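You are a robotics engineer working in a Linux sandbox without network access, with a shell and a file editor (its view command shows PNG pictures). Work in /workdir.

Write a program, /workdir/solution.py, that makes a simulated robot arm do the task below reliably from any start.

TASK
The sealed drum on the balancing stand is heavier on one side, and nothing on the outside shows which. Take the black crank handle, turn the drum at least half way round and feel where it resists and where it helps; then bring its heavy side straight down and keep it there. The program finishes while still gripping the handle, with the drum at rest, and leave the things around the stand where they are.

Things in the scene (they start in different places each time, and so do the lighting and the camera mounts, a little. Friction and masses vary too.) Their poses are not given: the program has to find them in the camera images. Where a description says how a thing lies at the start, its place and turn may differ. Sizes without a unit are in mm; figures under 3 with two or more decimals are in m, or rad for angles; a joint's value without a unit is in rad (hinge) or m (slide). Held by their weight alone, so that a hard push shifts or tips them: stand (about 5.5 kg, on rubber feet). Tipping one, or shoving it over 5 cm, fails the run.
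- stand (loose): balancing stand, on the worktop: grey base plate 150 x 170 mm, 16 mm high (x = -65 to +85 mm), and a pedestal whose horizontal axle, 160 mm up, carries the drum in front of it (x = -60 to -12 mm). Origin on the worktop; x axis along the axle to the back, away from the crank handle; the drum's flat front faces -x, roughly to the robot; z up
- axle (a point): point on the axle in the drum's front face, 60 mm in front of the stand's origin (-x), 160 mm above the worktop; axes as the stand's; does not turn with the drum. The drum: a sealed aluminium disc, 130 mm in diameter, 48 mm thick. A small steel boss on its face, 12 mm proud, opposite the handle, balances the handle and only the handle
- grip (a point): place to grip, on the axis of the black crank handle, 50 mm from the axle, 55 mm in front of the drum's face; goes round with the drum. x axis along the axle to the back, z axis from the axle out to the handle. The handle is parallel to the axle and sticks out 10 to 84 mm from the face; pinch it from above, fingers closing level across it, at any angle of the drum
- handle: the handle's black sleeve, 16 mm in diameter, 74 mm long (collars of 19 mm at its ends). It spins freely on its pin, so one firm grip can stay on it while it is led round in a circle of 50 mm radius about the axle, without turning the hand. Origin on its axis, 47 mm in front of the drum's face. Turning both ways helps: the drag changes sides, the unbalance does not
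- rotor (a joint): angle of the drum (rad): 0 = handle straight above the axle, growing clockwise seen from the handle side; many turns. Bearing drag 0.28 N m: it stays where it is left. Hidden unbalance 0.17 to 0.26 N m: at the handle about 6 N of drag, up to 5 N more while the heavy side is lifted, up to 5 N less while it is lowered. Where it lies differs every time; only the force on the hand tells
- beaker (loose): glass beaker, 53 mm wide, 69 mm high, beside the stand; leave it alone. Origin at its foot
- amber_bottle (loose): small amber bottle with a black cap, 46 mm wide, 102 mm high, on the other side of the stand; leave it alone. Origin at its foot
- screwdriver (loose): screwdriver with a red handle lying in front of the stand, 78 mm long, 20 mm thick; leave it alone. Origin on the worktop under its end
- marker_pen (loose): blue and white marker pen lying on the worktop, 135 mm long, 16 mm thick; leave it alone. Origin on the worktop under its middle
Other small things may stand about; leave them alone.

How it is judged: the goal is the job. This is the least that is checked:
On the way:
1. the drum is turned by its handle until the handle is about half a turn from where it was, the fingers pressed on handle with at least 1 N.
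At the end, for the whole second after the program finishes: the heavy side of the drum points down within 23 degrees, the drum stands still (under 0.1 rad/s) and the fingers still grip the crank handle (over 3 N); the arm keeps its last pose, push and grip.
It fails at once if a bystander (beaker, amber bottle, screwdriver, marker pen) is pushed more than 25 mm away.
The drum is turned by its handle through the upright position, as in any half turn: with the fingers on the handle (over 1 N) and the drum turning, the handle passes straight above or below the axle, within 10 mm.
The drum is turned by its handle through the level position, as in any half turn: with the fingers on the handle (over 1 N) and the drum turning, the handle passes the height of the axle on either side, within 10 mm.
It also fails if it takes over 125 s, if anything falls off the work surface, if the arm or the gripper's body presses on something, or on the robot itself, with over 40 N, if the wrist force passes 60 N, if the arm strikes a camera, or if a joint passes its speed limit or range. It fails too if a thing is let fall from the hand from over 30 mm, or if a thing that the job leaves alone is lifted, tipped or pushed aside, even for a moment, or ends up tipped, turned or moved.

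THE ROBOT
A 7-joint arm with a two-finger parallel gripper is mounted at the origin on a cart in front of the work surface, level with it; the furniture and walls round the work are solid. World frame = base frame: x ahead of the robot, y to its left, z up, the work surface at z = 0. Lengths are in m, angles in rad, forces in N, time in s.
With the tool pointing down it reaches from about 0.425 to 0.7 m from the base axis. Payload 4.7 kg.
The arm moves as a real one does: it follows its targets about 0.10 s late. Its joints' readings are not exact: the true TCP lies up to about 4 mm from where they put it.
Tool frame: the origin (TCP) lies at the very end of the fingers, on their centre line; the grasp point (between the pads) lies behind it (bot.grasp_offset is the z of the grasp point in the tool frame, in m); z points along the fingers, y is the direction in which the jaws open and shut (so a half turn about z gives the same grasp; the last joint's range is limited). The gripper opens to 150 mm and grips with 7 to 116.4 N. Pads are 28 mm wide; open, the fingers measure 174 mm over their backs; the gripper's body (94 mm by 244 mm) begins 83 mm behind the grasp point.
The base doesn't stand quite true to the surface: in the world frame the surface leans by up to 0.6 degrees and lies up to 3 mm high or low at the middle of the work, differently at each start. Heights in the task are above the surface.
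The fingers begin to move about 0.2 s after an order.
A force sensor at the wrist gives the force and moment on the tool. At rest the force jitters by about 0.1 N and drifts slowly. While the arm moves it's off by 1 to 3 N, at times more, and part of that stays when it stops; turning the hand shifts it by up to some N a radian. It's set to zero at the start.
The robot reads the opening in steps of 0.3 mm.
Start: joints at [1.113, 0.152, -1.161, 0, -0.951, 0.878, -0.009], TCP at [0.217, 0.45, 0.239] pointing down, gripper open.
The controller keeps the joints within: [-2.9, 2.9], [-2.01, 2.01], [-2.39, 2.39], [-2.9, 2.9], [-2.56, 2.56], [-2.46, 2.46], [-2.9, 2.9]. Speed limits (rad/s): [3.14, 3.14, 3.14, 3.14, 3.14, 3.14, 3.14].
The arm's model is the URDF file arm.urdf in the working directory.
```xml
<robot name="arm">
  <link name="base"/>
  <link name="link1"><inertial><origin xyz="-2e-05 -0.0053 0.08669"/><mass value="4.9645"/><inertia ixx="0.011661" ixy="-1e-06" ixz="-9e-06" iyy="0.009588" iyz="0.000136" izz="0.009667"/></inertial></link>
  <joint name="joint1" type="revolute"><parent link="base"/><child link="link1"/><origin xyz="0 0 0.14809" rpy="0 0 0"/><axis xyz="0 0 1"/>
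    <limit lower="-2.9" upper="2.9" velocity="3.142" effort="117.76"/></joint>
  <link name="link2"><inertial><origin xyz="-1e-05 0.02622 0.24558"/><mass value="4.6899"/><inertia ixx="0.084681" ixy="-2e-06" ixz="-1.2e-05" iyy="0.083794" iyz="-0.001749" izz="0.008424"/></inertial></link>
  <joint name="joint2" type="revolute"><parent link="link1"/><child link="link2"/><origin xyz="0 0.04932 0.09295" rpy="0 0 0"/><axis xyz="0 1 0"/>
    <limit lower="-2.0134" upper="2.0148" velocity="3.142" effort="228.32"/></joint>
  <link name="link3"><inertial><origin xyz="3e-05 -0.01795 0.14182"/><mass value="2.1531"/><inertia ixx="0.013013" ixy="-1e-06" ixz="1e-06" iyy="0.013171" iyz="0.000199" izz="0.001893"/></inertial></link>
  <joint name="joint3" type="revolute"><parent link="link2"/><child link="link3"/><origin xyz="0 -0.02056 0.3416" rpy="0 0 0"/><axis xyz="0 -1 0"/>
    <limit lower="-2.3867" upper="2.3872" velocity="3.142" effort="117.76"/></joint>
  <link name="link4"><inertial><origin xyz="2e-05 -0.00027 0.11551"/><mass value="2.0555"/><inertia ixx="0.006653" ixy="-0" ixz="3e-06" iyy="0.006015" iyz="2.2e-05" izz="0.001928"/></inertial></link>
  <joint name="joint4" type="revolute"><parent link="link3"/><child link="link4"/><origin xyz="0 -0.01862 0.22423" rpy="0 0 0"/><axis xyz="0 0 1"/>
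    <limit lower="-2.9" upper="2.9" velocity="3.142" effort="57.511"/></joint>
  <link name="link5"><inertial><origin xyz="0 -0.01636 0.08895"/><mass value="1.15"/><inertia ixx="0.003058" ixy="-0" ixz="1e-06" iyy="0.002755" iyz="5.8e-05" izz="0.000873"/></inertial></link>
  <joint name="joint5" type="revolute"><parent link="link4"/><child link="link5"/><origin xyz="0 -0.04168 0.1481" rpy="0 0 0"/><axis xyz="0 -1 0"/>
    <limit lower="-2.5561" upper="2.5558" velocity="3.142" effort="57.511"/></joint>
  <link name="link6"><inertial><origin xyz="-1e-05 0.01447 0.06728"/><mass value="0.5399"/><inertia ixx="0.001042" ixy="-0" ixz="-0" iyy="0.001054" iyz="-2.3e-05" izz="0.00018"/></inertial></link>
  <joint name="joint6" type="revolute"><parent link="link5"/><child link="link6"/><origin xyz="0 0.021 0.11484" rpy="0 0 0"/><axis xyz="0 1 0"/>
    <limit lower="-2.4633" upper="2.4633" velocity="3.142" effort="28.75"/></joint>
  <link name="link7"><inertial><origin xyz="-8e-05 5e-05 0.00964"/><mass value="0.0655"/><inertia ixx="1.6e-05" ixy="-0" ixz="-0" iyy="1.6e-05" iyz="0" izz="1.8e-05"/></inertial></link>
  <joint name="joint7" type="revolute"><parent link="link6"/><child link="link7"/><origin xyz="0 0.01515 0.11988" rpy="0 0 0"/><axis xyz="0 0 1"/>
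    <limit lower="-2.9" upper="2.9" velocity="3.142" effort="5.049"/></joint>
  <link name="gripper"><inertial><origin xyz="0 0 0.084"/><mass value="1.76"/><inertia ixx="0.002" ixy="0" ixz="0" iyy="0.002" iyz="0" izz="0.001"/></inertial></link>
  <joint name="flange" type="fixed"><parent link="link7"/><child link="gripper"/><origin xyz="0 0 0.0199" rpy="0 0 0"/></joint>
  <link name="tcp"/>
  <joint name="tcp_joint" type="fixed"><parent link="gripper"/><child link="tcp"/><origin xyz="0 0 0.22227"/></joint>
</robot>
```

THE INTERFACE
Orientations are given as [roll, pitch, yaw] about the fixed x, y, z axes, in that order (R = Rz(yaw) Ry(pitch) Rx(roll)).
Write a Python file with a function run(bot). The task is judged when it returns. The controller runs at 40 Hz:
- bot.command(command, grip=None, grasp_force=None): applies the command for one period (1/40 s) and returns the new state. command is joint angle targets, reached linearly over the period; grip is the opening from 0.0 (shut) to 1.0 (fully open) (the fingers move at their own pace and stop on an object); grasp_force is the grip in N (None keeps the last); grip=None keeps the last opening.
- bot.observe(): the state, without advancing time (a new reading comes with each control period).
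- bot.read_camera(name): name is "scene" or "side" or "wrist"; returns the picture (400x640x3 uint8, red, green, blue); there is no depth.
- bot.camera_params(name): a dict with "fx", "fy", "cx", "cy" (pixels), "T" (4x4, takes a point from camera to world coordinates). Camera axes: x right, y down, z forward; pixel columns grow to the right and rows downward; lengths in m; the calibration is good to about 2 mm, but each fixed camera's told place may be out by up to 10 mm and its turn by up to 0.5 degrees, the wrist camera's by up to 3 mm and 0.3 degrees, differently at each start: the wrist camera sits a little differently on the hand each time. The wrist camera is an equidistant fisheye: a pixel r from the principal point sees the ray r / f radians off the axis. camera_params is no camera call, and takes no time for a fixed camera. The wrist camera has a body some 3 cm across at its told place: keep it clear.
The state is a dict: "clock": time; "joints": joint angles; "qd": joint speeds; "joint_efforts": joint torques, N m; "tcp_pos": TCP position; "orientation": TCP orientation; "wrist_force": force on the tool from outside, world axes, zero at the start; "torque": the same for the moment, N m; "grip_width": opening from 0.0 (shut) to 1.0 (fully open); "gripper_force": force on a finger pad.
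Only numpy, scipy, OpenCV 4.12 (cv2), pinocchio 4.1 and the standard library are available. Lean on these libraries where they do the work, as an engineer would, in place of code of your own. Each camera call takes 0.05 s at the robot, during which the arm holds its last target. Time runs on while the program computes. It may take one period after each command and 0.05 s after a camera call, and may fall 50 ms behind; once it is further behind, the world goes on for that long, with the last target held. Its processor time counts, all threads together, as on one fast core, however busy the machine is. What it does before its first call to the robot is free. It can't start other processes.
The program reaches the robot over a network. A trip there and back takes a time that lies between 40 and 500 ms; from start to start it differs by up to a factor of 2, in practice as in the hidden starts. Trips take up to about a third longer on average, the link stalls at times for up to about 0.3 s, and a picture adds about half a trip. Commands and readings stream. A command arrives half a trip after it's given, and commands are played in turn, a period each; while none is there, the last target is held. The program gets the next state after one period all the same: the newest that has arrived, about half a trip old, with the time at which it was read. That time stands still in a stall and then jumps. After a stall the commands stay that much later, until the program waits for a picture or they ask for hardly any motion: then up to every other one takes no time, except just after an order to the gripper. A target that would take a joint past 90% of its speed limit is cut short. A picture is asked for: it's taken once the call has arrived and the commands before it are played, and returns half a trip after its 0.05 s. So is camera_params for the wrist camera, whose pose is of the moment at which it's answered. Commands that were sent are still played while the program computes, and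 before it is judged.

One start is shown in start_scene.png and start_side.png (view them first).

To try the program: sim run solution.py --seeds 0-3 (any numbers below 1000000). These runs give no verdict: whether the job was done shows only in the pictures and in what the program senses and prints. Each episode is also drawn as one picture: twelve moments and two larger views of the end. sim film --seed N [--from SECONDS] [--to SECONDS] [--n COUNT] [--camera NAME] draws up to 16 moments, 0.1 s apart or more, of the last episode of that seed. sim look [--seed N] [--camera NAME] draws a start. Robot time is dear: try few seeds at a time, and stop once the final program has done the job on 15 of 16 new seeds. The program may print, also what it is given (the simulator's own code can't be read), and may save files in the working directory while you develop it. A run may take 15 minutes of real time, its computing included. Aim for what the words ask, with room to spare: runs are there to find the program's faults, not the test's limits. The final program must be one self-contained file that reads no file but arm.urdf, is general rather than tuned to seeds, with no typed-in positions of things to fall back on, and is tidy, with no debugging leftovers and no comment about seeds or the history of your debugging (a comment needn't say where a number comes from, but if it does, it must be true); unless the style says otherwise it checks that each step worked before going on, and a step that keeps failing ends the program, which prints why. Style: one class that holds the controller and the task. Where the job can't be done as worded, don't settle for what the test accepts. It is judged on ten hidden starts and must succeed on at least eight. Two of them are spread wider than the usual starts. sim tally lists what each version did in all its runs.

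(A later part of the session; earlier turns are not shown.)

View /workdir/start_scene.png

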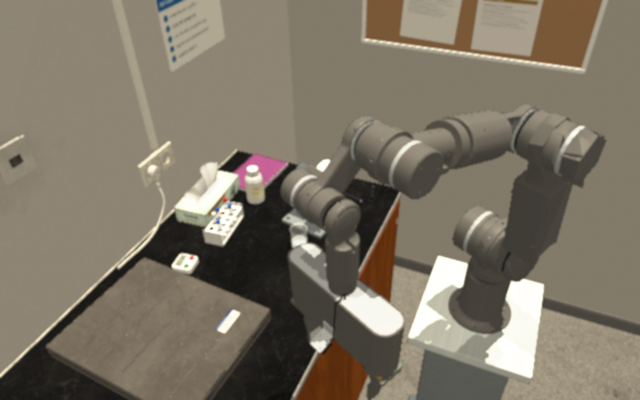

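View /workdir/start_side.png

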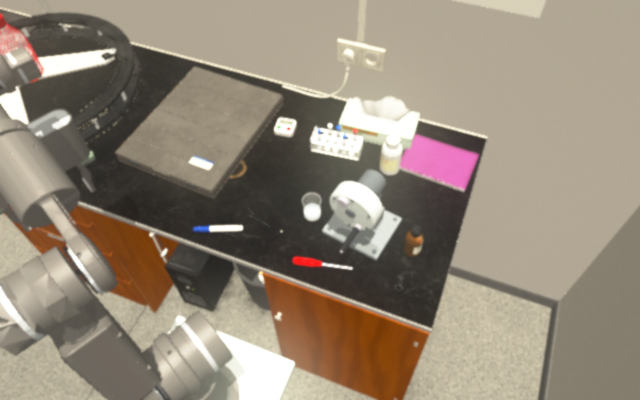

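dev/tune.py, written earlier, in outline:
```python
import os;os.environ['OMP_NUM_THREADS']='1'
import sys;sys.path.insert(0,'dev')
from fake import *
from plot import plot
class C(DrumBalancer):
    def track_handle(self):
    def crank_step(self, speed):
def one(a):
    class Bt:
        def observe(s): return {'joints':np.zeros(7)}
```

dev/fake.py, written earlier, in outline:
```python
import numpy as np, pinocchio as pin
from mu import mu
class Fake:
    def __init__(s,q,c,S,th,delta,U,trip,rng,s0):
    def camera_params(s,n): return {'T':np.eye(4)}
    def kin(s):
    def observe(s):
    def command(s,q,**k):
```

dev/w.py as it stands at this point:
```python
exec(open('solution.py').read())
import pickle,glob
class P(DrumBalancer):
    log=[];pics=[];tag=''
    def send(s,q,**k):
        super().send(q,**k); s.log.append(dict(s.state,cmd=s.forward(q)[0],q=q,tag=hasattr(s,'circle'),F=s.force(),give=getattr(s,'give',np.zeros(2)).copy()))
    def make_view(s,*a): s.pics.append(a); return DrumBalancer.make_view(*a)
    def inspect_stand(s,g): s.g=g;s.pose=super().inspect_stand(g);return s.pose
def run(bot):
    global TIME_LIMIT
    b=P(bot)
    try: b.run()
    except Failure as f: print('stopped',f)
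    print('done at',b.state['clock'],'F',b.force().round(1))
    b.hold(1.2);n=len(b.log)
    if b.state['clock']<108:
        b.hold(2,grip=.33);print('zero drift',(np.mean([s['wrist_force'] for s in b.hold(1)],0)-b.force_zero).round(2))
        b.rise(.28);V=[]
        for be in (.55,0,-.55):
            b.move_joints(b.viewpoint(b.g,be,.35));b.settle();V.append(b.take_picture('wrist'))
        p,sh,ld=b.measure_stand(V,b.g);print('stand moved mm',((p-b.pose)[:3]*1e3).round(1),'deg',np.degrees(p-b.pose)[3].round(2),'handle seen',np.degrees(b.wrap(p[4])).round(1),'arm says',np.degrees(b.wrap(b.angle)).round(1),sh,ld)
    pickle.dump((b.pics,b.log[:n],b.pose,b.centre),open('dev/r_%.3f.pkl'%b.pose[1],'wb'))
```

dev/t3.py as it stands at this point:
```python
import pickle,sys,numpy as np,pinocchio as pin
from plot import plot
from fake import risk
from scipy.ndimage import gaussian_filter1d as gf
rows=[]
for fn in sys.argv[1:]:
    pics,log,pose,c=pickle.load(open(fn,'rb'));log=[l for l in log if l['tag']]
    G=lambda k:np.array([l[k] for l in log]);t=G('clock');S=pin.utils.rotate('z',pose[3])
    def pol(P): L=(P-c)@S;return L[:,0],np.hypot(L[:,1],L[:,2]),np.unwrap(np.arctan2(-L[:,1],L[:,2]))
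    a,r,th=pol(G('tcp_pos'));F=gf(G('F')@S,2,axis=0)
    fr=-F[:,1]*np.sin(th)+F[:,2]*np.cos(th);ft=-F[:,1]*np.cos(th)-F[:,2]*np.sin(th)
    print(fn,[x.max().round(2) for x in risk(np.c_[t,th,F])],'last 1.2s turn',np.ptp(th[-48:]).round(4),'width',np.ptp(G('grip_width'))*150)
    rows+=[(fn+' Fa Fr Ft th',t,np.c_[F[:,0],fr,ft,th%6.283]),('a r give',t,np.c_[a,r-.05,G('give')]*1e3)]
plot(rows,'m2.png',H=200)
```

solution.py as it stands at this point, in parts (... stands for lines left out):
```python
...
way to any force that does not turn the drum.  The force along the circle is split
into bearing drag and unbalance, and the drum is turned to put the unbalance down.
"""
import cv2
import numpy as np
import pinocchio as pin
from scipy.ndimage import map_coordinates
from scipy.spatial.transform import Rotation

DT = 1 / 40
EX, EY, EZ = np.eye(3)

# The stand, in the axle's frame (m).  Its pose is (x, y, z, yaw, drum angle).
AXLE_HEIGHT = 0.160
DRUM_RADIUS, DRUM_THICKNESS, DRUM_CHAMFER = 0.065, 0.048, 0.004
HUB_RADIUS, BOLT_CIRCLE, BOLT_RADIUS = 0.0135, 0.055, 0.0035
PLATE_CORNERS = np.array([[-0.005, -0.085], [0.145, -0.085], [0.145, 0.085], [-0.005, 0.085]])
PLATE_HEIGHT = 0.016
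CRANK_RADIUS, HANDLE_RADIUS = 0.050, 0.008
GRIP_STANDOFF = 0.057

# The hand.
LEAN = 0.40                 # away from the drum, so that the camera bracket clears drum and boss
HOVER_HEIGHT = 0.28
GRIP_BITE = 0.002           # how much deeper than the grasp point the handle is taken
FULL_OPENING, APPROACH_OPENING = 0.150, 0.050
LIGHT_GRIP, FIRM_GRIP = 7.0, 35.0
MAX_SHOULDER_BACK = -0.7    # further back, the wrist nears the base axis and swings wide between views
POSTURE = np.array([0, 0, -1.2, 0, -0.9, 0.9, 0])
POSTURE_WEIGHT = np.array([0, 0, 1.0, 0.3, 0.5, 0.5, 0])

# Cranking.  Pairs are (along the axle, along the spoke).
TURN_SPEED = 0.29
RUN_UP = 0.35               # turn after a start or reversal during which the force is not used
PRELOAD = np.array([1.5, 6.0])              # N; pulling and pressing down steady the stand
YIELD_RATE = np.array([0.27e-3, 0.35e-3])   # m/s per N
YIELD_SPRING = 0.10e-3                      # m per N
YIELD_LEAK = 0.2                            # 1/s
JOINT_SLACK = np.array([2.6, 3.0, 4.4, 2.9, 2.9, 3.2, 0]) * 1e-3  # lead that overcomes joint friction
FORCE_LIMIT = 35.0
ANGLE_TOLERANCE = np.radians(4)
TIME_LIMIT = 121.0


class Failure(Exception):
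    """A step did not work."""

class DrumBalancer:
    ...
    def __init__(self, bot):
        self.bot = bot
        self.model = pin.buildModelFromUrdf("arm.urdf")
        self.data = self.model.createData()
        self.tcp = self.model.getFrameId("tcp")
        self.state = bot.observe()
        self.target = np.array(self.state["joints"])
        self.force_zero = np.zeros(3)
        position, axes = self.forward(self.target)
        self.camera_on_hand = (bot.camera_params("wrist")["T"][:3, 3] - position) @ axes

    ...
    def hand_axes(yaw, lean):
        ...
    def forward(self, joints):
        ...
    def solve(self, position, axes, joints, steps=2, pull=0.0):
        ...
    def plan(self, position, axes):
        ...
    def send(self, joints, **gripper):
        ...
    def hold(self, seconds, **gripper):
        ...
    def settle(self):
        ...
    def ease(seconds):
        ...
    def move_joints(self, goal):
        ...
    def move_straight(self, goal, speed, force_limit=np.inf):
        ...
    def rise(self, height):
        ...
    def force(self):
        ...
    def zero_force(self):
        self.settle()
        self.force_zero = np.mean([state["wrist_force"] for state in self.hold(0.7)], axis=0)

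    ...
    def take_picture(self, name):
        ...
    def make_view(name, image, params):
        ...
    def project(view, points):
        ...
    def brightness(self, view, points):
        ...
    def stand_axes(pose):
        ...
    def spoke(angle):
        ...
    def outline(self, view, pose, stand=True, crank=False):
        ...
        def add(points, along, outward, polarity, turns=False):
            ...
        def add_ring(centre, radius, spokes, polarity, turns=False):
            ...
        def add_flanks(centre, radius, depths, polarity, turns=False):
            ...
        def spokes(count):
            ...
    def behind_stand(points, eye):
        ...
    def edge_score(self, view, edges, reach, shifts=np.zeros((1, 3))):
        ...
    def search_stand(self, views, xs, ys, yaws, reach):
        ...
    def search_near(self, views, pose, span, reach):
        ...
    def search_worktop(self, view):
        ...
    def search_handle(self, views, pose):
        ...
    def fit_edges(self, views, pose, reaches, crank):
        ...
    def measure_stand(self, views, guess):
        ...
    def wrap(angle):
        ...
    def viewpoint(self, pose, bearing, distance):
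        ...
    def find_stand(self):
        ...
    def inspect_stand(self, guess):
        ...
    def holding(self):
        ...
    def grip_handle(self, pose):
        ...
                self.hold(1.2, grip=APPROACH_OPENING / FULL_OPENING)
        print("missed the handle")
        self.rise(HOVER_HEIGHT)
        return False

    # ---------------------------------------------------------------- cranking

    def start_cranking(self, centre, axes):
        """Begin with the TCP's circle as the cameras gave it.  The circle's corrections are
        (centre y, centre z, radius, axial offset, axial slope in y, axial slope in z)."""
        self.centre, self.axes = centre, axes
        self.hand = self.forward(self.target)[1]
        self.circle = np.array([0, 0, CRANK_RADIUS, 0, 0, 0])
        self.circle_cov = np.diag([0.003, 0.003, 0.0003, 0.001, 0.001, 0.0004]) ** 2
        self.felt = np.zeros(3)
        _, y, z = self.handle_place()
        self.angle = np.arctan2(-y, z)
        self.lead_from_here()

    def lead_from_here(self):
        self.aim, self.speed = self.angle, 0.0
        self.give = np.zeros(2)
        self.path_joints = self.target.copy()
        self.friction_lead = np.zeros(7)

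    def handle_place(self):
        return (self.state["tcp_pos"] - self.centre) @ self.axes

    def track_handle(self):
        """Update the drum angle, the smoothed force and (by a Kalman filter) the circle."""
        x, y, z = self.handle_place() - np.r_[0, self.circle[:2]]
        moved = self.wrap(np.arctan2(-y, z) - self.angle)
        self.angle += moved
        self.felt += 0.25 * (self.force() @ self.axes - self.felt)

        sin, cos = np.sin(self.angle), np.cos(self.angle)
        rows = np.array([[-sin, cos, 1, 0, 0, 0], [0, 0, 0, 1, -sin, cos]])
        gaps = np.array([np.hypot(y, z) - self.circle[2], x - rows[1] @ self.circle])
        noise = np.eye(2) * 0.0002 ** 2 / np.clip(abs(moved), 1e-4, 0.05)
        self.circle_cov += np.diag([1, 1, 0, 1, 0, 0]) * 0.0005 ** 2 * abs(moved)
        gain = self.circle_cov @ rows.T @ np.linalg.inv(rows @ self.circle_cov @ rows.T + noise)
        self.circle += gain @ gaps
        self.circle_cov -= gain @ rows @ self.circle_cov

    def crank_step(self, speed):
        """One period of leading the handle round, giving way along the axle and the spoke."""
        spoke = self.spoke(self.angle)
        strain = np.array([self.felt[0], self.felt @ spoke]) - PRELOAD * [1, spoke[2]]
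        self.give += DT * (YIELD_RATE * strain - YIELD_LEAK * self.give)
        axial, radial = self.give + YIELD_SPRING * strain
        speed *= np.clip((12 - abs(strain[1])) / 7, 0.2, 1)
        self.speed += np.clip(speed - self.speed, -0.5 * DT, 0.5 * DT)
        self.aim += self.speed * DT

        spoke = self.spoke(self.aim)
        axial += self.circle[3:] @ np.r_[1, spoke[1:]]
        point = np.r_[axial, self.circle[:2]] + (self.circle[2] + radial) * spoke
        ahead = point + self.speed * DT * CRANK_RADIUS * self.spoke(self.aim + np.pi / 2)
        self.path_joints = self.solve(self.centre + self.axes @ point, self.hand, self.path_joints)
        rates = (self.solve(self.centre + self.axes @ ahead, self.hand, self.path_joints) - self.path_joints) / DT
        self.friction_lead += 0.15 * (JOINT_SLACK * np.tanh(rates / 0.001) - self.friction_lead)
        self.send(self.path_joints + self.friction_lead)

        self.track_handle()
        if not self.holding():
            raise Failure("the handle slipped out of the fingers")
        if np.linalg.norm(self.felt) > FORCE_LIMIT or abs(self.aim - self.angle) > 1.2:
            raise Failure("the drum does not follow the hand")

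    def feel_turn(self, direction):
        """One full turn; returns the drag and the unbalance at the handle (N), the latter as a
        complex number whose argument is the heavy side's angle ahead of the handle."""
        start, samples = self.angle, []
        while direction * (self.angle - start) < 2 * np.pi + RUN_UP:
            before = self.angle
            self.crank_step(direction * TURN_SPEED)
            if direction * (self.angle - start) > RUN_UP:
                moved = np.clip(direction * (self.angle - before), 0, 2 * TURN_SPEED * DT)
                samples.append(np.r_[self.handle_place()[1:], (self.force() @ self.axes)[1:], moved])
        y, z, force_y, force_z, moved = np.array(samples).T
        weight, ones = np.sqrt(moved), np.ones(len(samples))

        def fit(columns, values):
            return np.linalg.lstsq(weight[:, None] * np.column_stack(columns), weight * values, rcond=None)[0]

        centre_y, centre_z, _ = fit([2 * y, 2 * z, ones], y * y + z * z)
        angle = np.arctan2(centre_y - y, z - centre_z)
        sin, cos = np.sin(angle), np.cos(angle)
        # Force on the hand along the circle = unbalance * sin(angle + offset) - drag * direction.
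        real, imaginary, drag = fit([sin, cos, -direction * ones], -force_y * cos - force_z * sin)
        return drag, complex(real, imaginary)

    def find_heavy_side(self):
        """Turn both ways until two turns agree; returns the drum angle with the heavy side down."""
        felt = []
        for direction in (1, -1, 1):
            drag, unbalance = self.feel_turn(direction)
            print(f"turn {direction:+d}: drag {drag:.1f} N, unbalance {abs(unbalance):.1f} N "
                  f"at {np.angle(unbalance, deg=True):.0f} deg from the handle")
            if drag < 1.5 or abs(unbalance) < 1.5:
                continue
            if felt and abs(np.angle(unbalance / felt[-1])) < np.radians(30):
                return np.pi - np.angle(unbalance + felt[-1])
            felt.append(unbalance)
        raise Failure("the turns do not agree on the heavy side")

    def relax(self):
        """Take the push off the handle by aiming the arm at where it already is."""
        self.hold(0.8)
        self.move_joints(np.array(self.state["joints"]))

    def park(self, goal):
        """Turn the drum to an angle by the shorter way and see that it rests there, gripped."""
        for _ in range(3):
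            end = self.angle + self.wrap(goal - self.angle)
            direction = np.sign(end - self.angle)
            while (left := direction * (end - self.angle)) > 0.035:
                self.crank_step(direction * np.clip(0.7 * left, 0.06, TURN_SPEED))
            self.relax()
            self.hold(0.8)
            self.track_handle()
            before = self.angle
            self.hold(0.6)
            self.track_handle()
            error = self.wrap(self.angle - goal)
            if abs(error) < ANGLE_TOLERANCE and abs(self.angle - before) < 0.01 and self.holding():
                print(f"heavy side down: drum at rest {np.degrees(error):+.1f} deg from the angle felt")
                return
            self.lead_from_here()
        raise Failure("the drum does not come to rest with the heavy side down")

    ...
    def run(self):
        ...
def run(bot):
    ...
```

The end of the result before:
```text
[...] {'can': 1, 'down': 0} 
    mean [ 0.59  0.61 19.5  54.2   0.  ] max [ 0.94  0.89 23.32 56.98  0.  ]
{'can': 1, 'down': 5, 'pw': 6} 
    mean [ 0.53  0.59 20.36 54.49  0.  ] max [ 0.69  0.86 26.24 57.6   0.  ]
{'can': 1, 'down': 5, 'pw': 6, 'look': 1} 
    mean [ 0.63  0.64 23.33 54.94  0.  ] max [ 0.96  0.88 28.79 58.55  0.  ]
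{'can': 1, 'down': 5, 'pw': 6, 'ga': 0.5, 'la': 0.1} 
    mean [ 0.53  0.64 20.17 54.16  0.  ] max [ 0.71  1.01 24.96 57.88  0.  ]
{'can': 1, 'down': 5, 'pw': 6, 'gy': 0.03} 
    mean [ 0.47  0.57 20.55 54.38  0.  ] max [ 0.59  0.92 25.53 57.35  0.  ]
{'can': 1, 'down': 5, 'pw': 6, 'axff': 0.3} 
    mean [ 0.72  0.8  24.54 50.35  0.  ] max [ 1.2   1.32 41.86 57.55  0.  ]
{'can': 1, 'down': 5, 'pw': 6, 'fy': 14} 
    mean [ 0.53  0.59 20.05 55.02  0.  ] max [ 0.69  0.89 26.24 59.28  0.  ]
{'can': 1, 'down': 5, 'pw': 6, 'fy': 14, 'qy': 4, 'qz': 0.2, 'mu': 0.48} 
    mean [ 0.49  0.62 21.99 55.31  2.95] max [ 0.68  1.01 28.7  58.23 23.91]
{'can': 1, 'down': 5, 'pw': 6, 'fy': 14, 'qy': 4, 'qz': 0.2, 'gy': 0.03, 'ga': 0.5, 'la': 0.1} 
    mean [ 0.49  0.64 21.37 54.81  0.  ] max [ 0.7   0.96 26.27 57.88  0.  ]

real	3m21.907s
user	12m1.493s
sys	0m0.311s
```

```bash
cd /workdir; cat > dev/opt.py <<'E'
from tune import *
from multiprocessing import Pool
import time
R=dict(ax0=(1.5,2,-4,6),down=(5,2.5,0,10),pw=(4,2,1,10),can=(.8,.35,0,1.6),eps=(.4,.2,.1,1.5),look=(-.2,.5,-1.5,1),ga=(.3,.12,.05,.6),gr=(.33,.06,.15,.42),la=(.2,.12,.03,.6),lr=(.2,.12,.03,.6),slow=(12,3,7,20),Pa=(.1,.06,0,.25),Pr=(.09,.03,0,.12),ff=(1,.35,0,1.6),w=(.3,.04,.22,.42),axff=(0,.08,-.3,.15),gy=(.03,.015,0,.06),fy=(14,2,11.5,25),top=(.2,.2,0,.7))
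K=list(R);m,sd,lo,hi=np.array([R[k] for k in K]).T;m=m.copy();sd=sd.copy();rng=np.random.default_rng(0);t0=time.time()
with Pool(4) as P:
    g=0
    while time.time()-t0<3000:
        z=rng.normal(size=(12,len(K)));X=np.clip(m+sd*np.vstack([z,-z]),lo,hi);seeds=range(100+6*g,106+6*g)
        r=np.array([x[0] for x in P.map(one,[(dict(zip(K,x),qy=2,qz=.3),s) for x in X for s in seeds],1)]).reshape(len(X),6,5)
        J=(r[...,0]+np.maximum(r[...,0]-.48,0)+.6*np.maximum(r[...,1]-.55,0)+.015*np.maximum(r[...,2]-21,0)+.015*np.maximum(r[...,3]-60,0)+(r[...,2]>34)).mean(1)
        i=J.argsort()[:8];w=np.log(8.5)-np.log(np.arange(1,9));w/=w.sum()
        sd=np.sqrt(.8*sd**2+.2*w@(X[i]-m)**2);m=w@X[i];g+=1
        print(g,np.median(J).round(3),r[i].mean((0,1)).round(2),{k:round(float(v),3) for k,v in zip(K,m)},flush=True)
E
python dev/opt.py | tail -8
```

```text
17 0.515 [ 0.44  0.51 18.96 54.25  0.  ] {'ax0': 4.23, 'down': 7.08, 'pw': 3.523, 'can': 1.509, 'eps': 0.587, 'look': -0.918, 'ga': 0.414, 'gr': 0.326, 'la': 0.255, 'lr': 0.239, 'slow': 16.431, 'Pa': 0.169, 'Pr': 0.064, 'ff': 1.22, 'w': 0.365, 'axff': 0.035, 'gy': 0.034, 'fy': 21.324, 'top': 0.505}
18 0.492 [ 0.44  0.48 18.55 55.27  0.  ] {'ax0': 4.23, 'down': 6.89, 'pw': 3.542, 'can': 1.473, 'eps': 0.577, 'look': -0.918, 'ga': 0.406, 'gr': 0.3, 'la': 0.205, 'lr': 0.263, 'slow': 16.058, 'Pa': 0.168, 'Pr': 0.067, 'ff': 1.374, 'w': 0.371, 'axff': 0.028, 'gy': 0.036, 'fy': 20.616, 'top': 0.575}
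19 0.537 [ 0.43  0.56 20.25 53.55  0.  ] {'ax0': 4.31, 'down': 6.096, 'pw': 2.933, 'can': 1.42, 'eps': 0.531, 'look': -0.795, 'ga': 0.449, 'gr': 0.352, 'la': 0.176, 'lr': 0.309, 'slow': 16.521, 'Pa': 0.166, 'Pr': 0.08, 'ff': 1.246, 'w': 0.394, 'axff': 0.01, 'gy': 0.037, 'fy': 20.25, 'top': 0.549}
20 0.62 [ 0.45  0.57 19.73 60.03  0.  ] {'ax0': 5.038, 'down': 5.818, 'pw': 3.738, 'can': 1.38, 'eps': 0.574, 'look': -1.067, 'ga': 0.414, 'gr': 0.363, 'la': 0.259, 'lr': 0.287, 'slow': 15.997, 'Pa': 0.167, 'Pr': 0.081, 'ff': 1.007, 'w': 0.373, 'axff': 0.007, 'gy': 0.038, 'fy': 20.81, 'top': 0.636}
21 0.537 [ 0.45  0.48 17.89 56.33  0.  ] {'ax0': 5.19, 'down': 6.614, 'pw': 3.055, 'can': 1.455, 'eps': 0.557, 'look': -1.074, 'ga': 0.344, 'gr': 0.358, 'la': 0.273, 'lr': 0.293, 'slow': 16.652, 'Pa': 0.136, 'Pr': 0.083, 'ff': 0.87, 'w': 0.387, 'axff': 0.021, 'gy': 0.037, 'fy': 20.573, 'top': 0.598}
22 0.518 [ 0.44  0.5  20.06 55.38  0.  ] {'ax0': 4.493, 'down': 6.45, 'pw': 3.227, 'can': 1.437, 'eps': 0.519, 'look': -1.03, 'ga': 0.354, 'gr': 0.361, 'la': 0.294, 'lr': 0.294, 'slow': 15.732, 'Pa': 0.136, 'Pr': 0.082, 'ff': 0.848, 'w': 0.389, 'axff': 0.028, 'gy': 0.037, 'fy': 20.334, 'top': 0.605}
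23 0.476 [ 0.42  0.49 19.21 56.31  0.  ] {'ax0': 3.49, 'down': 5.339, 'pw': 3.862, 'can': 1.416, 'eps': 0.543, 'look': -0.853, 'ga': 0.311, 'gr': 0.389, 'la': 0.358, 'lr': 0.349, 'slow': 14.638, 'Pa': 0.155, 'Pr': 0.077, 'ff': 0.979, 'w': 0.402, 'axff': 0.041, 'gy': 0.031, 'fy': 20.03, 'top': 0.649}
24 0.513 [ 0.44  0.48 19.66 57.2   0.  ] {'ax0': 3.402, 'down': 6.081, 'pw': 4.425, 'can': 1.488, 'eps': 0.578, 'look': -0.677, 'ga': 0.281, 'gr': 0.369, 'la': 0.379, 'lr': 0.335, 'slow': 13.623, 'Pa': 0.147, 'Pr': 0.088, 'ff': 1.001, 'w': 0.398, 'axff': 0.019, 'gy': 0.032, 'fy': 20.257, 'top': 0.622}
```

```bash
cd /workdir; N="ax0=4,down=6,pw=3,can=1.4,eps=.55,look=-.8,ga=.33,gr=.35,la=.3,lr=.3,slow=15,Pa=.14,Pr=.08,ff=1,w=.39,gy=.035,top=.6,qy=2,qz=.3"
python dev/tune.py "[dict(dict($N),**x) for x in [{},dict(look=0),dict(ax0=2.5),dict(mu=.45),dict(mu=.38),dict(mu=.38,fy=15),dict(mu=.38,qy=.5),dict(mu=.38,qy=6),dict(mu=.38,qy=6,fy=15),dict(mu=.38,qy=15,qz=.1),dict(mu=.38,gy=0),dict(qy=6)]]"
```

```text
{'ax0': 4, 'down': 6, 'pw': 3, 'can': 1.4, 'eps': 0.55, 'look': -0.8, 'ga': 0.33, 'gr': 0.35, 'la': 0.3, 'lr': 0.3, 'slow': 15, 'Pa': 0.14, 'Pr': 0.08, 'ff': 1, 'w': 0.39, 'gy': 0.035, 'top': 0.6, 'qy': 2, 'qz': 0.3} 
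    mean [ 0.45  0.48 19.02 54.91  0.  ] max [ 0.54  0.64 25.28 57.78  0.  ]
{'ax0': 4, 'down': 6, 'pw': 3, 'can': 1.4, 'eps': 0.55, 'look': 0, 'ga': 0.33, 'gr': 0.35, 'la': 0.3, 'lr': 0.3, 'slow': 15, 'Pa': 0.14, 'Pr': 0.08, 'ff': 1, 'w': 0.39, 'gy': 0.035, 'top': 0.6, 'qy': 2, 'qz': 0.3} 
    mean [ 0.45  0.52 21.24 54.58  0.  ] max [ 0.55  0.75 30.32 56.95  0.  ]
{'ax0': 2.5, 'down': 6, 'pw': 3, 'can': 1.4, 'eps': 0.55, 'look': -0.8, 'ga': 0.33, 'gr': 0.35, 'la': 0.3, 'lr': 0.3, 'slow': 15, 'Pa': 0.14, 'Pr': 0.08, 'ff': 1, 'w': 0.39, 'gy': 0.035, 'top': 0.6, 'qy': 2, 'qz': 0.3} 
    mean [ 0.44  0.46 19.34 54.75  0.  ] max [ 0.54  0.74 25.15 58.    0.  ]
{'ax0': 4, 'down': 6, 'pw': 3, 'can': 1.4, 'eps': 0.55, 'look': -0.8, 'ga': 0.33, 'gr': 0.35, 'la': 0.3, 'lr': 0.3, 'slow': 15, 'Pa': 0.14, 'Pr': 0.08, 'ff': 1, 'w': 0.39, 'gy': 0.035, 'top': 0.6, 'qy': 2, 'qz': 0.3, 'mu': 0.45} 
    mean [ 0.45  0.51 19.82 55.03  1.97] max [ 0.58  0.96 30.55 58.5  11.62]
{'ax0': 4, 'down': 6, 'pw': 3, 'can': 1.4, 'eps': 0.55, 'look': -0.8, 'ga': 0.33, 'gr': 0.35, 'la': 0.3, 'lr': 0.3, 'slow': 15, 'Pa': 0.14, 'Pr': 0.08, 'ff': 1, 'w': 0.39, 'gy': 0.035, 'top': 0.6, 'qy': 2, 'qz': 0.3, 'mu': 0.38} 
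    mean [ 0.42  0.55 21.03 53.31  6.5 ] max [ 0.58  1.35 36.36 58.65 29.41]
{'ax0': 4, 'down': 6, 'pw': 3, 'can': 1.4, 'eps': 0.55, 'look': -0.8, 'ga': 0.33, 'gr': 0.35, 'la': 0.3, 'lr': 0.3, 'slow': 15, 'Pa': 0.14, 'Pr': 0.08, 'ff': 1, 'w': 0.39, 'gy': 0.035, 'top': 0.6, 'qy': 2, 'qz': 0.3, 'mu': 0.38, 'fy': 15} 
    mean [ 0.42  0.55 21.77 52.71  7.1 ] max [ 0.58  1.35 37.91 59.88 29.41]
{'ax0': 4, 'down': 6, 'pw': 3, 'can': 1.4, 'eps': 0.55, 'look': -0.8, 'ga': 0.33, 'gr': 0.35, 'la': 0.3, 'lr': 0.3, 'slow': 15, 'Pa': 0.14, 'Pr': 0.08, 'ff': 1, 'w': 0.39, 'gy': 0.035, 'top': 0.6, 'qy': 0.5, 'qz': 0.3, 'mu': 0.38} 
    mean [ 0.41  0.55 21.58 53.29  6.32] max [ 0.56  1.37 36.62 58.65 25.35]
{'ax0': 4, 'down': 6, 'pw': 3, 'can': 1.4, 'eps': 0.55, 'look': -0.8, 'ga': 0.33, 'gr': 0.35, 'la': 0.3, 'lr': 0.3, 'slow': 15, 'Pa': 0.14, 'Pr': 0.08, 'ff': 1, 'w': 0.39, 'gy': 0.035, 'top': 0.6, 'qy': 6, 'qz': 0.3, 'mu': 0.38} 
    mean [ 0.42  0.53 20.19 55.08  6.22] max [ 0.58  0.97 30.15 58.1  25.65]
{'ax0': 4, 'down': 6, 'pw': 3, 'can': 1.4, 'eps': 0.55, 'look': -0.8, 'ga': 0.33, 'gr': 0.35, 'la': 0.3, 'lr': 0.3, 'slow': 15, 'Pa': 0.14, 'Pr': 0.08, 'ff': 1, 'w': 0.39, 'gy': 0.035, 'top': 0.6, 'qy': 6, 'qz': 0.3, 'mu': 0.38, 'fy': 15} 
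    mean [ 0.42  0.53 20.11 55.4   6.23] max [ 0.58  0.97 30.15 58.9  25.65]
{'ax0': 4, 'down': 6, 'pw': 3, 'can': 1.4, 'eps': 0.55, 'look': -0.8, 'ga': 0.33, 'gr': 0.35, 'la': 0.3, 'lr': 0.3, 'slow': 15, 'Pa': 0.14, 'Pr': 0.08, 'ff': 1, 'w': 0.39, 'gy': 0.035, 'top': 0.6, 'qy': 15, 'qz': 0.1, 'mu': 0.38} 
    mean [ 0.42  0.53 20.49 54.97  6.11] max [ 0.59  0.97 30.2  57.18 24.05]
{'ax0': 4, 'down': 6, 'pw': 3, 'can': 1.4, 'eps': 0.55, 'look': -0.8, 'ga': 0.33, 'gr': 0.35, 'la': 0.3, 'lr': 0.3, 'slow': 15, 'Pa': 0.14, 'Pr': 0.08, 'ff': 1, 'w': 0.39, 'gy': 0, 'top': 0.6, 'qy': 2, 'qz': 0.3, 'mu': 0.38} 
    mean [ 0.45  0.55 19.87 52.83  8.11] max [ 0.89  1.5  36.7  57.13 39.  ]
{'ax0': 4, 'down': 6, 'pw': 3, 'can': 1.4, 'eps': 0.55, 'look': -0.8, 'ga': 0.33, 'gr': 0.35, 'la': 0.3, 'lr': 0.3, 'slow': 15, 'Pa': 0.14, 'Pr': 0.08, 'ff': 1, 'w': 0.39, 'gy': 0.035, 'top': 0.6, 'qy': 6, 'qz': 0.3} 
    mean [ 0.46  0.48 19.21 54.94  0.  ] max [ 0.61  0.61 25.94 57.48  0.  ]
```

```bash
cd /workdir; python - <<'E'
s=open('solution.py').read()
a=s.index("# Cranking.  Pairs");b=s.index("JOINT_SLACK =")
s=s[:a]+'''# Cranking.  Pairs are (along the axle, along the spoke).
TURN_SPEED = 0.39
CREST_SLOWING = 0.6         # at the top and bottom of the circle, where the arm's big joints reverse
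RUN_UP = 0.35               # turn after a start or reversal during which the force is not used
STEADYING_PULL, STEADYING_PRESS = 3.0, 6.0  # N
YIELD_RATE = np.array([0.33e-3, 0.35e-3])   # m/s per N
YIELD_SPRING = np.array([0.14e-3, 0.08e-3])  # m per N
YIELD_LEAK = 0.3                            # 1/s
TWIST_RATE, TWIST_LEAK = 0.035, 0.1         # rad/s per N m, 1/s
'''+s[b:]
s=s.replace("LIGHT_GRIP, FIRM_GRIP = 7.0, 35.0\n","LIGHT_GRIP, FIRM_GRIP = 7.0, 35.0\nSENSOR_TO_GRASP = 0.229\n")
s=s.replace("        self.force_zero = np.zeros(3)\n","        self.force_zero, self.moment_zero = np.zeros(3), np.zeros(3)\n")
s=s.replace('''        self.force_zero = np.mean([state["wrist_force"] for state in self.hold(0.7)], axis=0)
''','''        states = self.hold(0.7)
        self.force_zero = np.mean([state["wrist_force"] for state in states], axis=0)
        self.moment_zero = np.mean([state["torque"] for state in states], axis=0)
''')
a=s.index("    def start_cranking");b=s.index("    def relax")
s=s[:a]+'''    def start_cranking(self, centre, axes):
        """Begin with the TCP's circle as the cameras gave it.  Its tracked shape is
        (centre y, centre z, radius, axial offset, axial slope in y, axial slope in z)."""
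        self.centre, self.axes = centre, axes
        self.hand = self.forward(self.target)[1]
        self.circle = np.array([0, 0, CRANK_RADIUS, 0, 0, 0])
        self.circle_cov = np.diag([0.003, 0.002, 0.0003, 0.001, 0.001, 0.0004]) ** 2
        self.felt, self.felt_twist, self.twist = np.zeros(3), 0.0, 0.0
        _, y, z = self.handle_place()
        self.angle = np.arctan2(-y, z)
        self.lead_from_here()

    def lead_from_here(self):
        self.aim, self.speed = self.angle, 0.0
        self.give = np.zeros(2)
        self.path_joints = self.target.copy()
        self.friction_lead = np.zeros(7)

    def handle_place(self):
        return (self.state["tcp_pos"] - self.centre) @ self.axes

    def track_handle(self):
        """Update the drum angle, the smoothed loads and, by a Kalman filter, the circle.
        The centre is left freest sideways, which is how the stand goes if its feet slip."""
        x, y, z = self.handle_place() - np.r_[0, self.circle[:2]]
        moved = self.wrap(np.arctan2(-y, z) - self.angle)
        self.angle += moved
        moment = self.state["torque"] - self.moment_zero - np.cross(SENSOR_TO_GRASP * self.hand[:, 2], self.force())
        self.felt += 0.25 * (self.force() @ self.axes - self.felt)
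        self.felt_twist += 0.25 * (moment[2] - self.felt_twist)

        sin, cos = np.sin(self.angle), np.cos(self.angle)
        rows = np.array([[-sin, cos, 1, 0, 0, 0], [0, 0, 0, 1, -sin, cos]])
        gaps = np.array([np.hypot(y, z) - self.circle[2], x - rows[1] @ self.circle])
        noise = np.eye(2) * 0.0002 ** 2 / np.clip(abs(moved), 1e-4, 0.05)
        self.circle_cov += np.diag([0.005, 0.0003, 0, 0.001, 0, 0]) ** 2 * abs(moved)
        gain = self.circle_cov @ rows.T @ np.linalg.inv(rows @ self.circle_cov @ rows.T + noise)
        self.circle += gain @ gaps
        self.circle_cov -= gain @ rows @ self.circle_cov

    def steadying_force(self):
        """Force wanted on the hand along axle and spoke.  Neither turns the drum, so they are
        chosen to keep the stand on its feet: the spoke force cancels the sideways part of
        the cranking force, and presses down where it cannot, at the top and bottom."""
        cranking = np.clip(self.felt @ self.spoke(self.angle + np.pi / 2), -11, 11)
        trailing = self.angle - 0.8 * self.speed
        sin, cos = np.sin(trailing), np.cos(trailing)
        cancelling = -1.4 * cranking * sin * cos / (sin ** 2 + 0.55)
        return np.array([STEADYING_PULL, cancelling + STEADYING_PRESS * cos ** 3])

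    def crank_step(self, speed):
        """One period of leading the handle round, giving way along axle and spoke and in twist."""
        strain = np.array([self.felt[0], self.felt @ self.spoke(self.angle)]) - self.steadying_force()
        self.give += DT * (YIELD_RATE * strain - YIELD_LEAK * self.give)
        self.twist += DT * (TWIST_RATE * self.felt_twist - TWIST_LEAK * self.twist)
        axial, radial = self.give + YIELD_SPRING * strain
        speed *= np.clip((15 - abs(strain[1])) / 7, 0.2, 1) * (1 - CREST_SLOWING * np.cos(self.aim) ** 4)
        self.speed += np.clip(speed - self.speed, -0.5 * DT, 0.5 * DT)
        self.aim += self.speed * DT

        spoke, hand = self.spoke(self.aim), pin.utils.rotate("z", self.twist) @ self.hand
        axial += self.circle[3:] @ np.r_[1, spoke[1:]]
        point = np.r_[axial, self.circle[:2]] + (self.circle[2] + radial) * spoke
        ahead = point + self.speed * DT * CRANK_RADIUS * self.spoke(self.aim + np.pi / 2)
        self.path_joints = self.solve(self.centre + self.axes @ point, hand, self.path_joints)
        rates = (self.solve(self.centre + self.axes @ ahead, hand, self.path_joints) - self.path_joints) / DT
        self.friction_lead += 0.15 * (JOINT_SLACK * np.tanh(rates / 0.001) - self.friction_lead)
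        self.send(self.path_joints + self.friction_lead)

        self.track_handle()
        if not self.holding():
            raise Failure("the handle slipped out of the fingers")
        if np.linalg.norm(self.felt) > FORCE_LIMIT or abs(self.aim - self.angle) > 1.2:
            raise Failure("the drum does not follow the hand")

    def feel_turn(self, direction):
        """One full turn.  Returns drag, unbalance and the fit's scatter, in N at the handle;
        the unbalance is complex, its argument the heavy side's angle ahead of the handle."""
        start, samples = self.angle, []
        while direction * (self.angle - start) < 2 * np.pi + RUN_UP:
            before = self.angle
            self.crank_step(direction * TURN_SPEED)
            if direction * (self.angle - start) > RUN_UP:
                along = self.force() @ self.axes @ self.spoke(self.angle + np.pi / 2)
                samples.append((self.angle, along, direction * (self.angle - before)))
        angle, along, moved = np.array(samples).T
        # Force on the hand along the circle = unbalance * sin(angle + offset) - drag * direction.
        # A sample counts by how far the drum moved, as at a standstill the drag is unknown.
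        terms = np.c_[np.sin(angle), np.cos(angle), np.full(len(angle), -direction)]
        weight = np.clip(moved / (TURN_SPEED * DT), 0, 2) ** 0.5
        fit = least_squares(lambda p: weight * (terms @ p - along), np.zeros(3), loss="soft_l1", f_scale=0.5)
        real, imaginary, drag = fit.x
        return drag, complex(real, imaginary), fit.fun.std()

    def find_heavy_side(self):
        """Turn both ways until two turns agree; returns the drum angle with the heavy side down."""
        previous = None
        for direction in (1, -1, 1):
            drag, unbalance, scatter = self.feel_turn(direction)
            print(f"turn {direction:+d}: drag {drag:.1f} N, unbalance {abs(unbalance):.1f} N "
                  f"at {np.angle(unbalance, deg=True):.0f} deg from the handle, scatter {scatter:.2f} N")
            if drag < 1.5 or abs(unbalance) < 1.5:
                continue
            vote = unbalance / scatter ** 2
            if previous is not None and abs(np.angle(vote / previous)) < np.radians(30):
                return np.pi - np.angle(vote + previous)
            previous = vote
        raise Failure("the turns do not agree on the heavy side")

'''+s[b:]
s=s.replace("from scipy.spatial","from scipy.optimize import least_squares\nfrom scipy.spatial")
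s=s.replace("np.clip(0.7 * left, 0.06, TURN_SPEED)","np.clip(0.7 * left, 0.08, TURN_SPEED)")
open('solution.py','w').write(s)
E
cat > dev/t11.py <<'E'
import sys;sys.path.insert(0,'dev')
from fake import *
exec(open('solution.py').read())
from multiprocessing import Pool
import io,contextlib
def one(a):
    seed,m=a;rng=np.random.default_rng(seed)
    class Bt:
        def observe(s): return {'joints':np.zeros(7)}
        def camera_params(s,n): return {'T':np.eye(4)}
    b=DrumBalancer(Bt());yaw=rng.uniform(-.5,.4);S=pin.utils.rotate('z',yaw);c=np.array([rng.uniform(.40,.53),rng.uniform(-.22,0),.148]);th=rng.uniform(0,6.3)
    ax=b.hand_axes(yaw,LEAN);p=c+.05*S@b.spoke(np.array(th));q=b.plan(np.r_[p[:2],.28],ax);q1=b.solve(p+[0,0,.005],ax,q,20);q=b.solve(p,ax,q1,5)
    err=rng.normal(0,.03);ct=p+S@[0,rng.normal(0,.0015),0]-.05*S@b.spoke(np.array(th+err))
    f=Fake(q,ct,pin.utils.rotate('z',yaw+rng.normal(0,.008)),th+err,seed*2.4,rng.uniform(.17,.26),rng.uniform(.3,.65),rng,np.sign(q-q1));f.mu=m;f.t=24
    b=DrumBalancer(f);b.hold(1.5);b.start_cranking(c,S);msg=''
    with contextlib.redirect_stdout(io.StringIO()):
        try: b.park(b.find_heavy_side())
        except Failure as e: msg=str(e)
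    return '%d mu %.2f true err %.1f t %.0f slid %.1f %s'%(seed,m,np.degrees(b.wrap(f.th+f.delta-np.pi)),f.t,f.slid*1e3,msg)
with Pool(4) as P: print('\n'.join(P.map(one,[(s,m) for m in(.5,.38) for s in range(14)],1)))
E
OMP_NUM_THREADS=1 python dev/t11.py; rm dev/r_*; sim run dev/w.py --seeds 1008,1010,7; python dev/t10.py dev/r_*.pkl >/dev/null; cp m2.png m.png; python dev/t3.py dev/r_*
```

View /workdir/m.png

View /workdir/m2.png

```text
0 mu 0.50 true err -0.9 t 102 slid 0.1 
1 mu 0.50 true err 0.7 t 95 slid 0.0 
2 mu 0.50 true err -0.5 t 91 slid 0.0 
3 mu 0.50 true err -0.7 t 89 slid 0.0 
4 mu 0.50 true err -0.5 t 88 slid 0.0 
5 mu 0.50 true err -1.9 t 93 slid 0.0 
6 mu 0.50 true err 0.2 t 87 slid 0.0 
7 mu 0.50 true err -0.5 t 92 slid 0.0 
8 mu 0.50 true err 2.8 t 93 slid 0.0 
9 mu 0.50 true err -0.9 t 94 slid 0.0 
10 mu 0.50 true err 0.0 t 91 slid 2.7 
11 mu 0.50 true err 1.5 t 95 slid 0.0 
12 mu 0.50 true err -0.1 t 92 slid 0.0 
13 mu 0.50 true err -2.0 t 94 slid 0.0 
0 mu 0.38 true err -1.6 t 103 slid 1.5 
1 mu 0.38 true err 0.7 t 95 slid 0.2 
2 mu 0.38 true err -0.5 t 91 slid 0.9 
3 mu 0.38 true err -0.9 t 89 slid 4.0 
4 mu 0.38 true err -0.5 t 88 slid 0.0 
5 mu 0.38 true err -1.1 t 93 slid 1.3 
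6 mu 0.38 true err 0.2 t 87 slid 0.0 
7 mu 0.38 true err -1.0 t 92 slid 2.7 
8 mu 0.38 true err 2.7 t 93 slid 3.2 
9 mu 0.38 true err -0.9 t 94 slid 0.0 
10 mu 0.38 true err 0.3 t 91 slid 12.0 
11 mu 0.38 true err 1.4 t 96 slid 10.2 
12 mu 0.38 true err -0.1 t 92 slid 0.1 
13 mu 0.38 true err -2.0 t 94 slid 0.1 
seed 1008: ran (111.02 s, 1.57 s of it while the program computed)
  peaks (forces smoothed over 0.04 s; joint_speed as a share of its limit): {'wrist_N': 21.93, 'joint_speed': 0.33}
  printed:
    axle at [ 0.463 -0.146  0.161], heading -2 deg, handle at 174 deg (fit 0.72, lead 0.37)
    turn +1: drag 5.7 N, unbalance 3.9 N at -57 deg from the handle, scatter 0.19 N
    turn -1: drag 5.7 N, unbalance 3.8 N at -56 deg from the handle, scatter 0.22 N
    heavy side down: drum at rest +0.6 deg from the angle felt
    done at 91.9833 F [ 7.  -4.4  0.5]
    zero drift [ 0.17  0.06 -0.31]
    stand moved mm [-0.3 -0.1  0.1] deg 0.19 handle seen -122.6 arm says -123.0 0.6694560669456067 0.6504841
seed 1010: ran (109.65 s, 1.4 s of it while the program computed)
  peaks (forces smoothed over 0.04 s; joint_speed as a share of its limit): {'wrist_N': 16.22, 'joint_speed': 0.32}
  printed:
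    axle at [ 0.5   -0.143  0.159], heading -7 deg, handle at 126 deg (fit 0.63, lead 0.57)
    turn +1: drag 5.7 N, unbalance 4.0 N at -91 deg from the handle, scatter 0.20 N
    turn -1: drag 5.7 N, unbalance 3.9 N at -90 deg from the handle, scatter 0.21 N
    heavy side down: drum at rest -0.1 deg from the angle felt
    done at 91.7167 F [ 4.3 -2.3  0.9]
    zero drift [-0.2  -0.13 -0.36]
    stand moved mm [-0.5 -0.4  0.3] deg -0.34 handle seen -89.2 arm says -89.4 0.6036217303822937 0.46478963
seed 7: ran (102.16 s, 1.72 s of it while the program computed)
  peaks (forces smoothed over 0.04 s; joint_speed as a share of its limit): {'wrist_N': 13.66, 'joint_speed': 0.33}
  printed:
    axle at [ 0.559 -0.002  0.16 ], heading -21 deg, handle at -72 deg (fit 0.62, lead 0.34)
    turn +1: drag 5.8 N, unbalance 3.4 N at -45 deg from the handle, scatter 0.19 N
    turn -1: drag 5.8 N, unbalance 3.4 N at -43 deg from the handle, scatter 0.20 N
    heavy side down: drum at rest -0.5 deg from the angle felt
    done at 83.4 F [ 0.7 -0.6  8.2]
    zero drift [-0.02 -0.44 -0.25]
    stand moved mm [-0.5 -0.4 -0. ] deg 0.1 handle seen -136.5 arm says -136.4 0.6772823779193206 0.5086684
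seed 7 drawn, picture: /workdir/pics/film_24_7.png
seed 1008 drawn, picture: /workdir/pics/film_24_1008.png
seed 1010 drawn, picture: /workdir/pics/film_24_1010.png
3 run
dev/r_-0.002.pkl [np.float64(0.29), np.float64(0.37), np.float64(0.56)] last 1.2s turn 0.0008 width 0.29307815417444694
dev/r_-0.143.pkl [np.float64(0.4), np.float64(0.41), np.float64(0.48)] last 1.2s turn 0.0006 width 0.29307815417444694
dev/r_-0.146.pkl [np.float64(0.39), np.float64(0.44), np.float64(0.63)] last 1.2s turn 0.0006 width 0.29307815417444694
```

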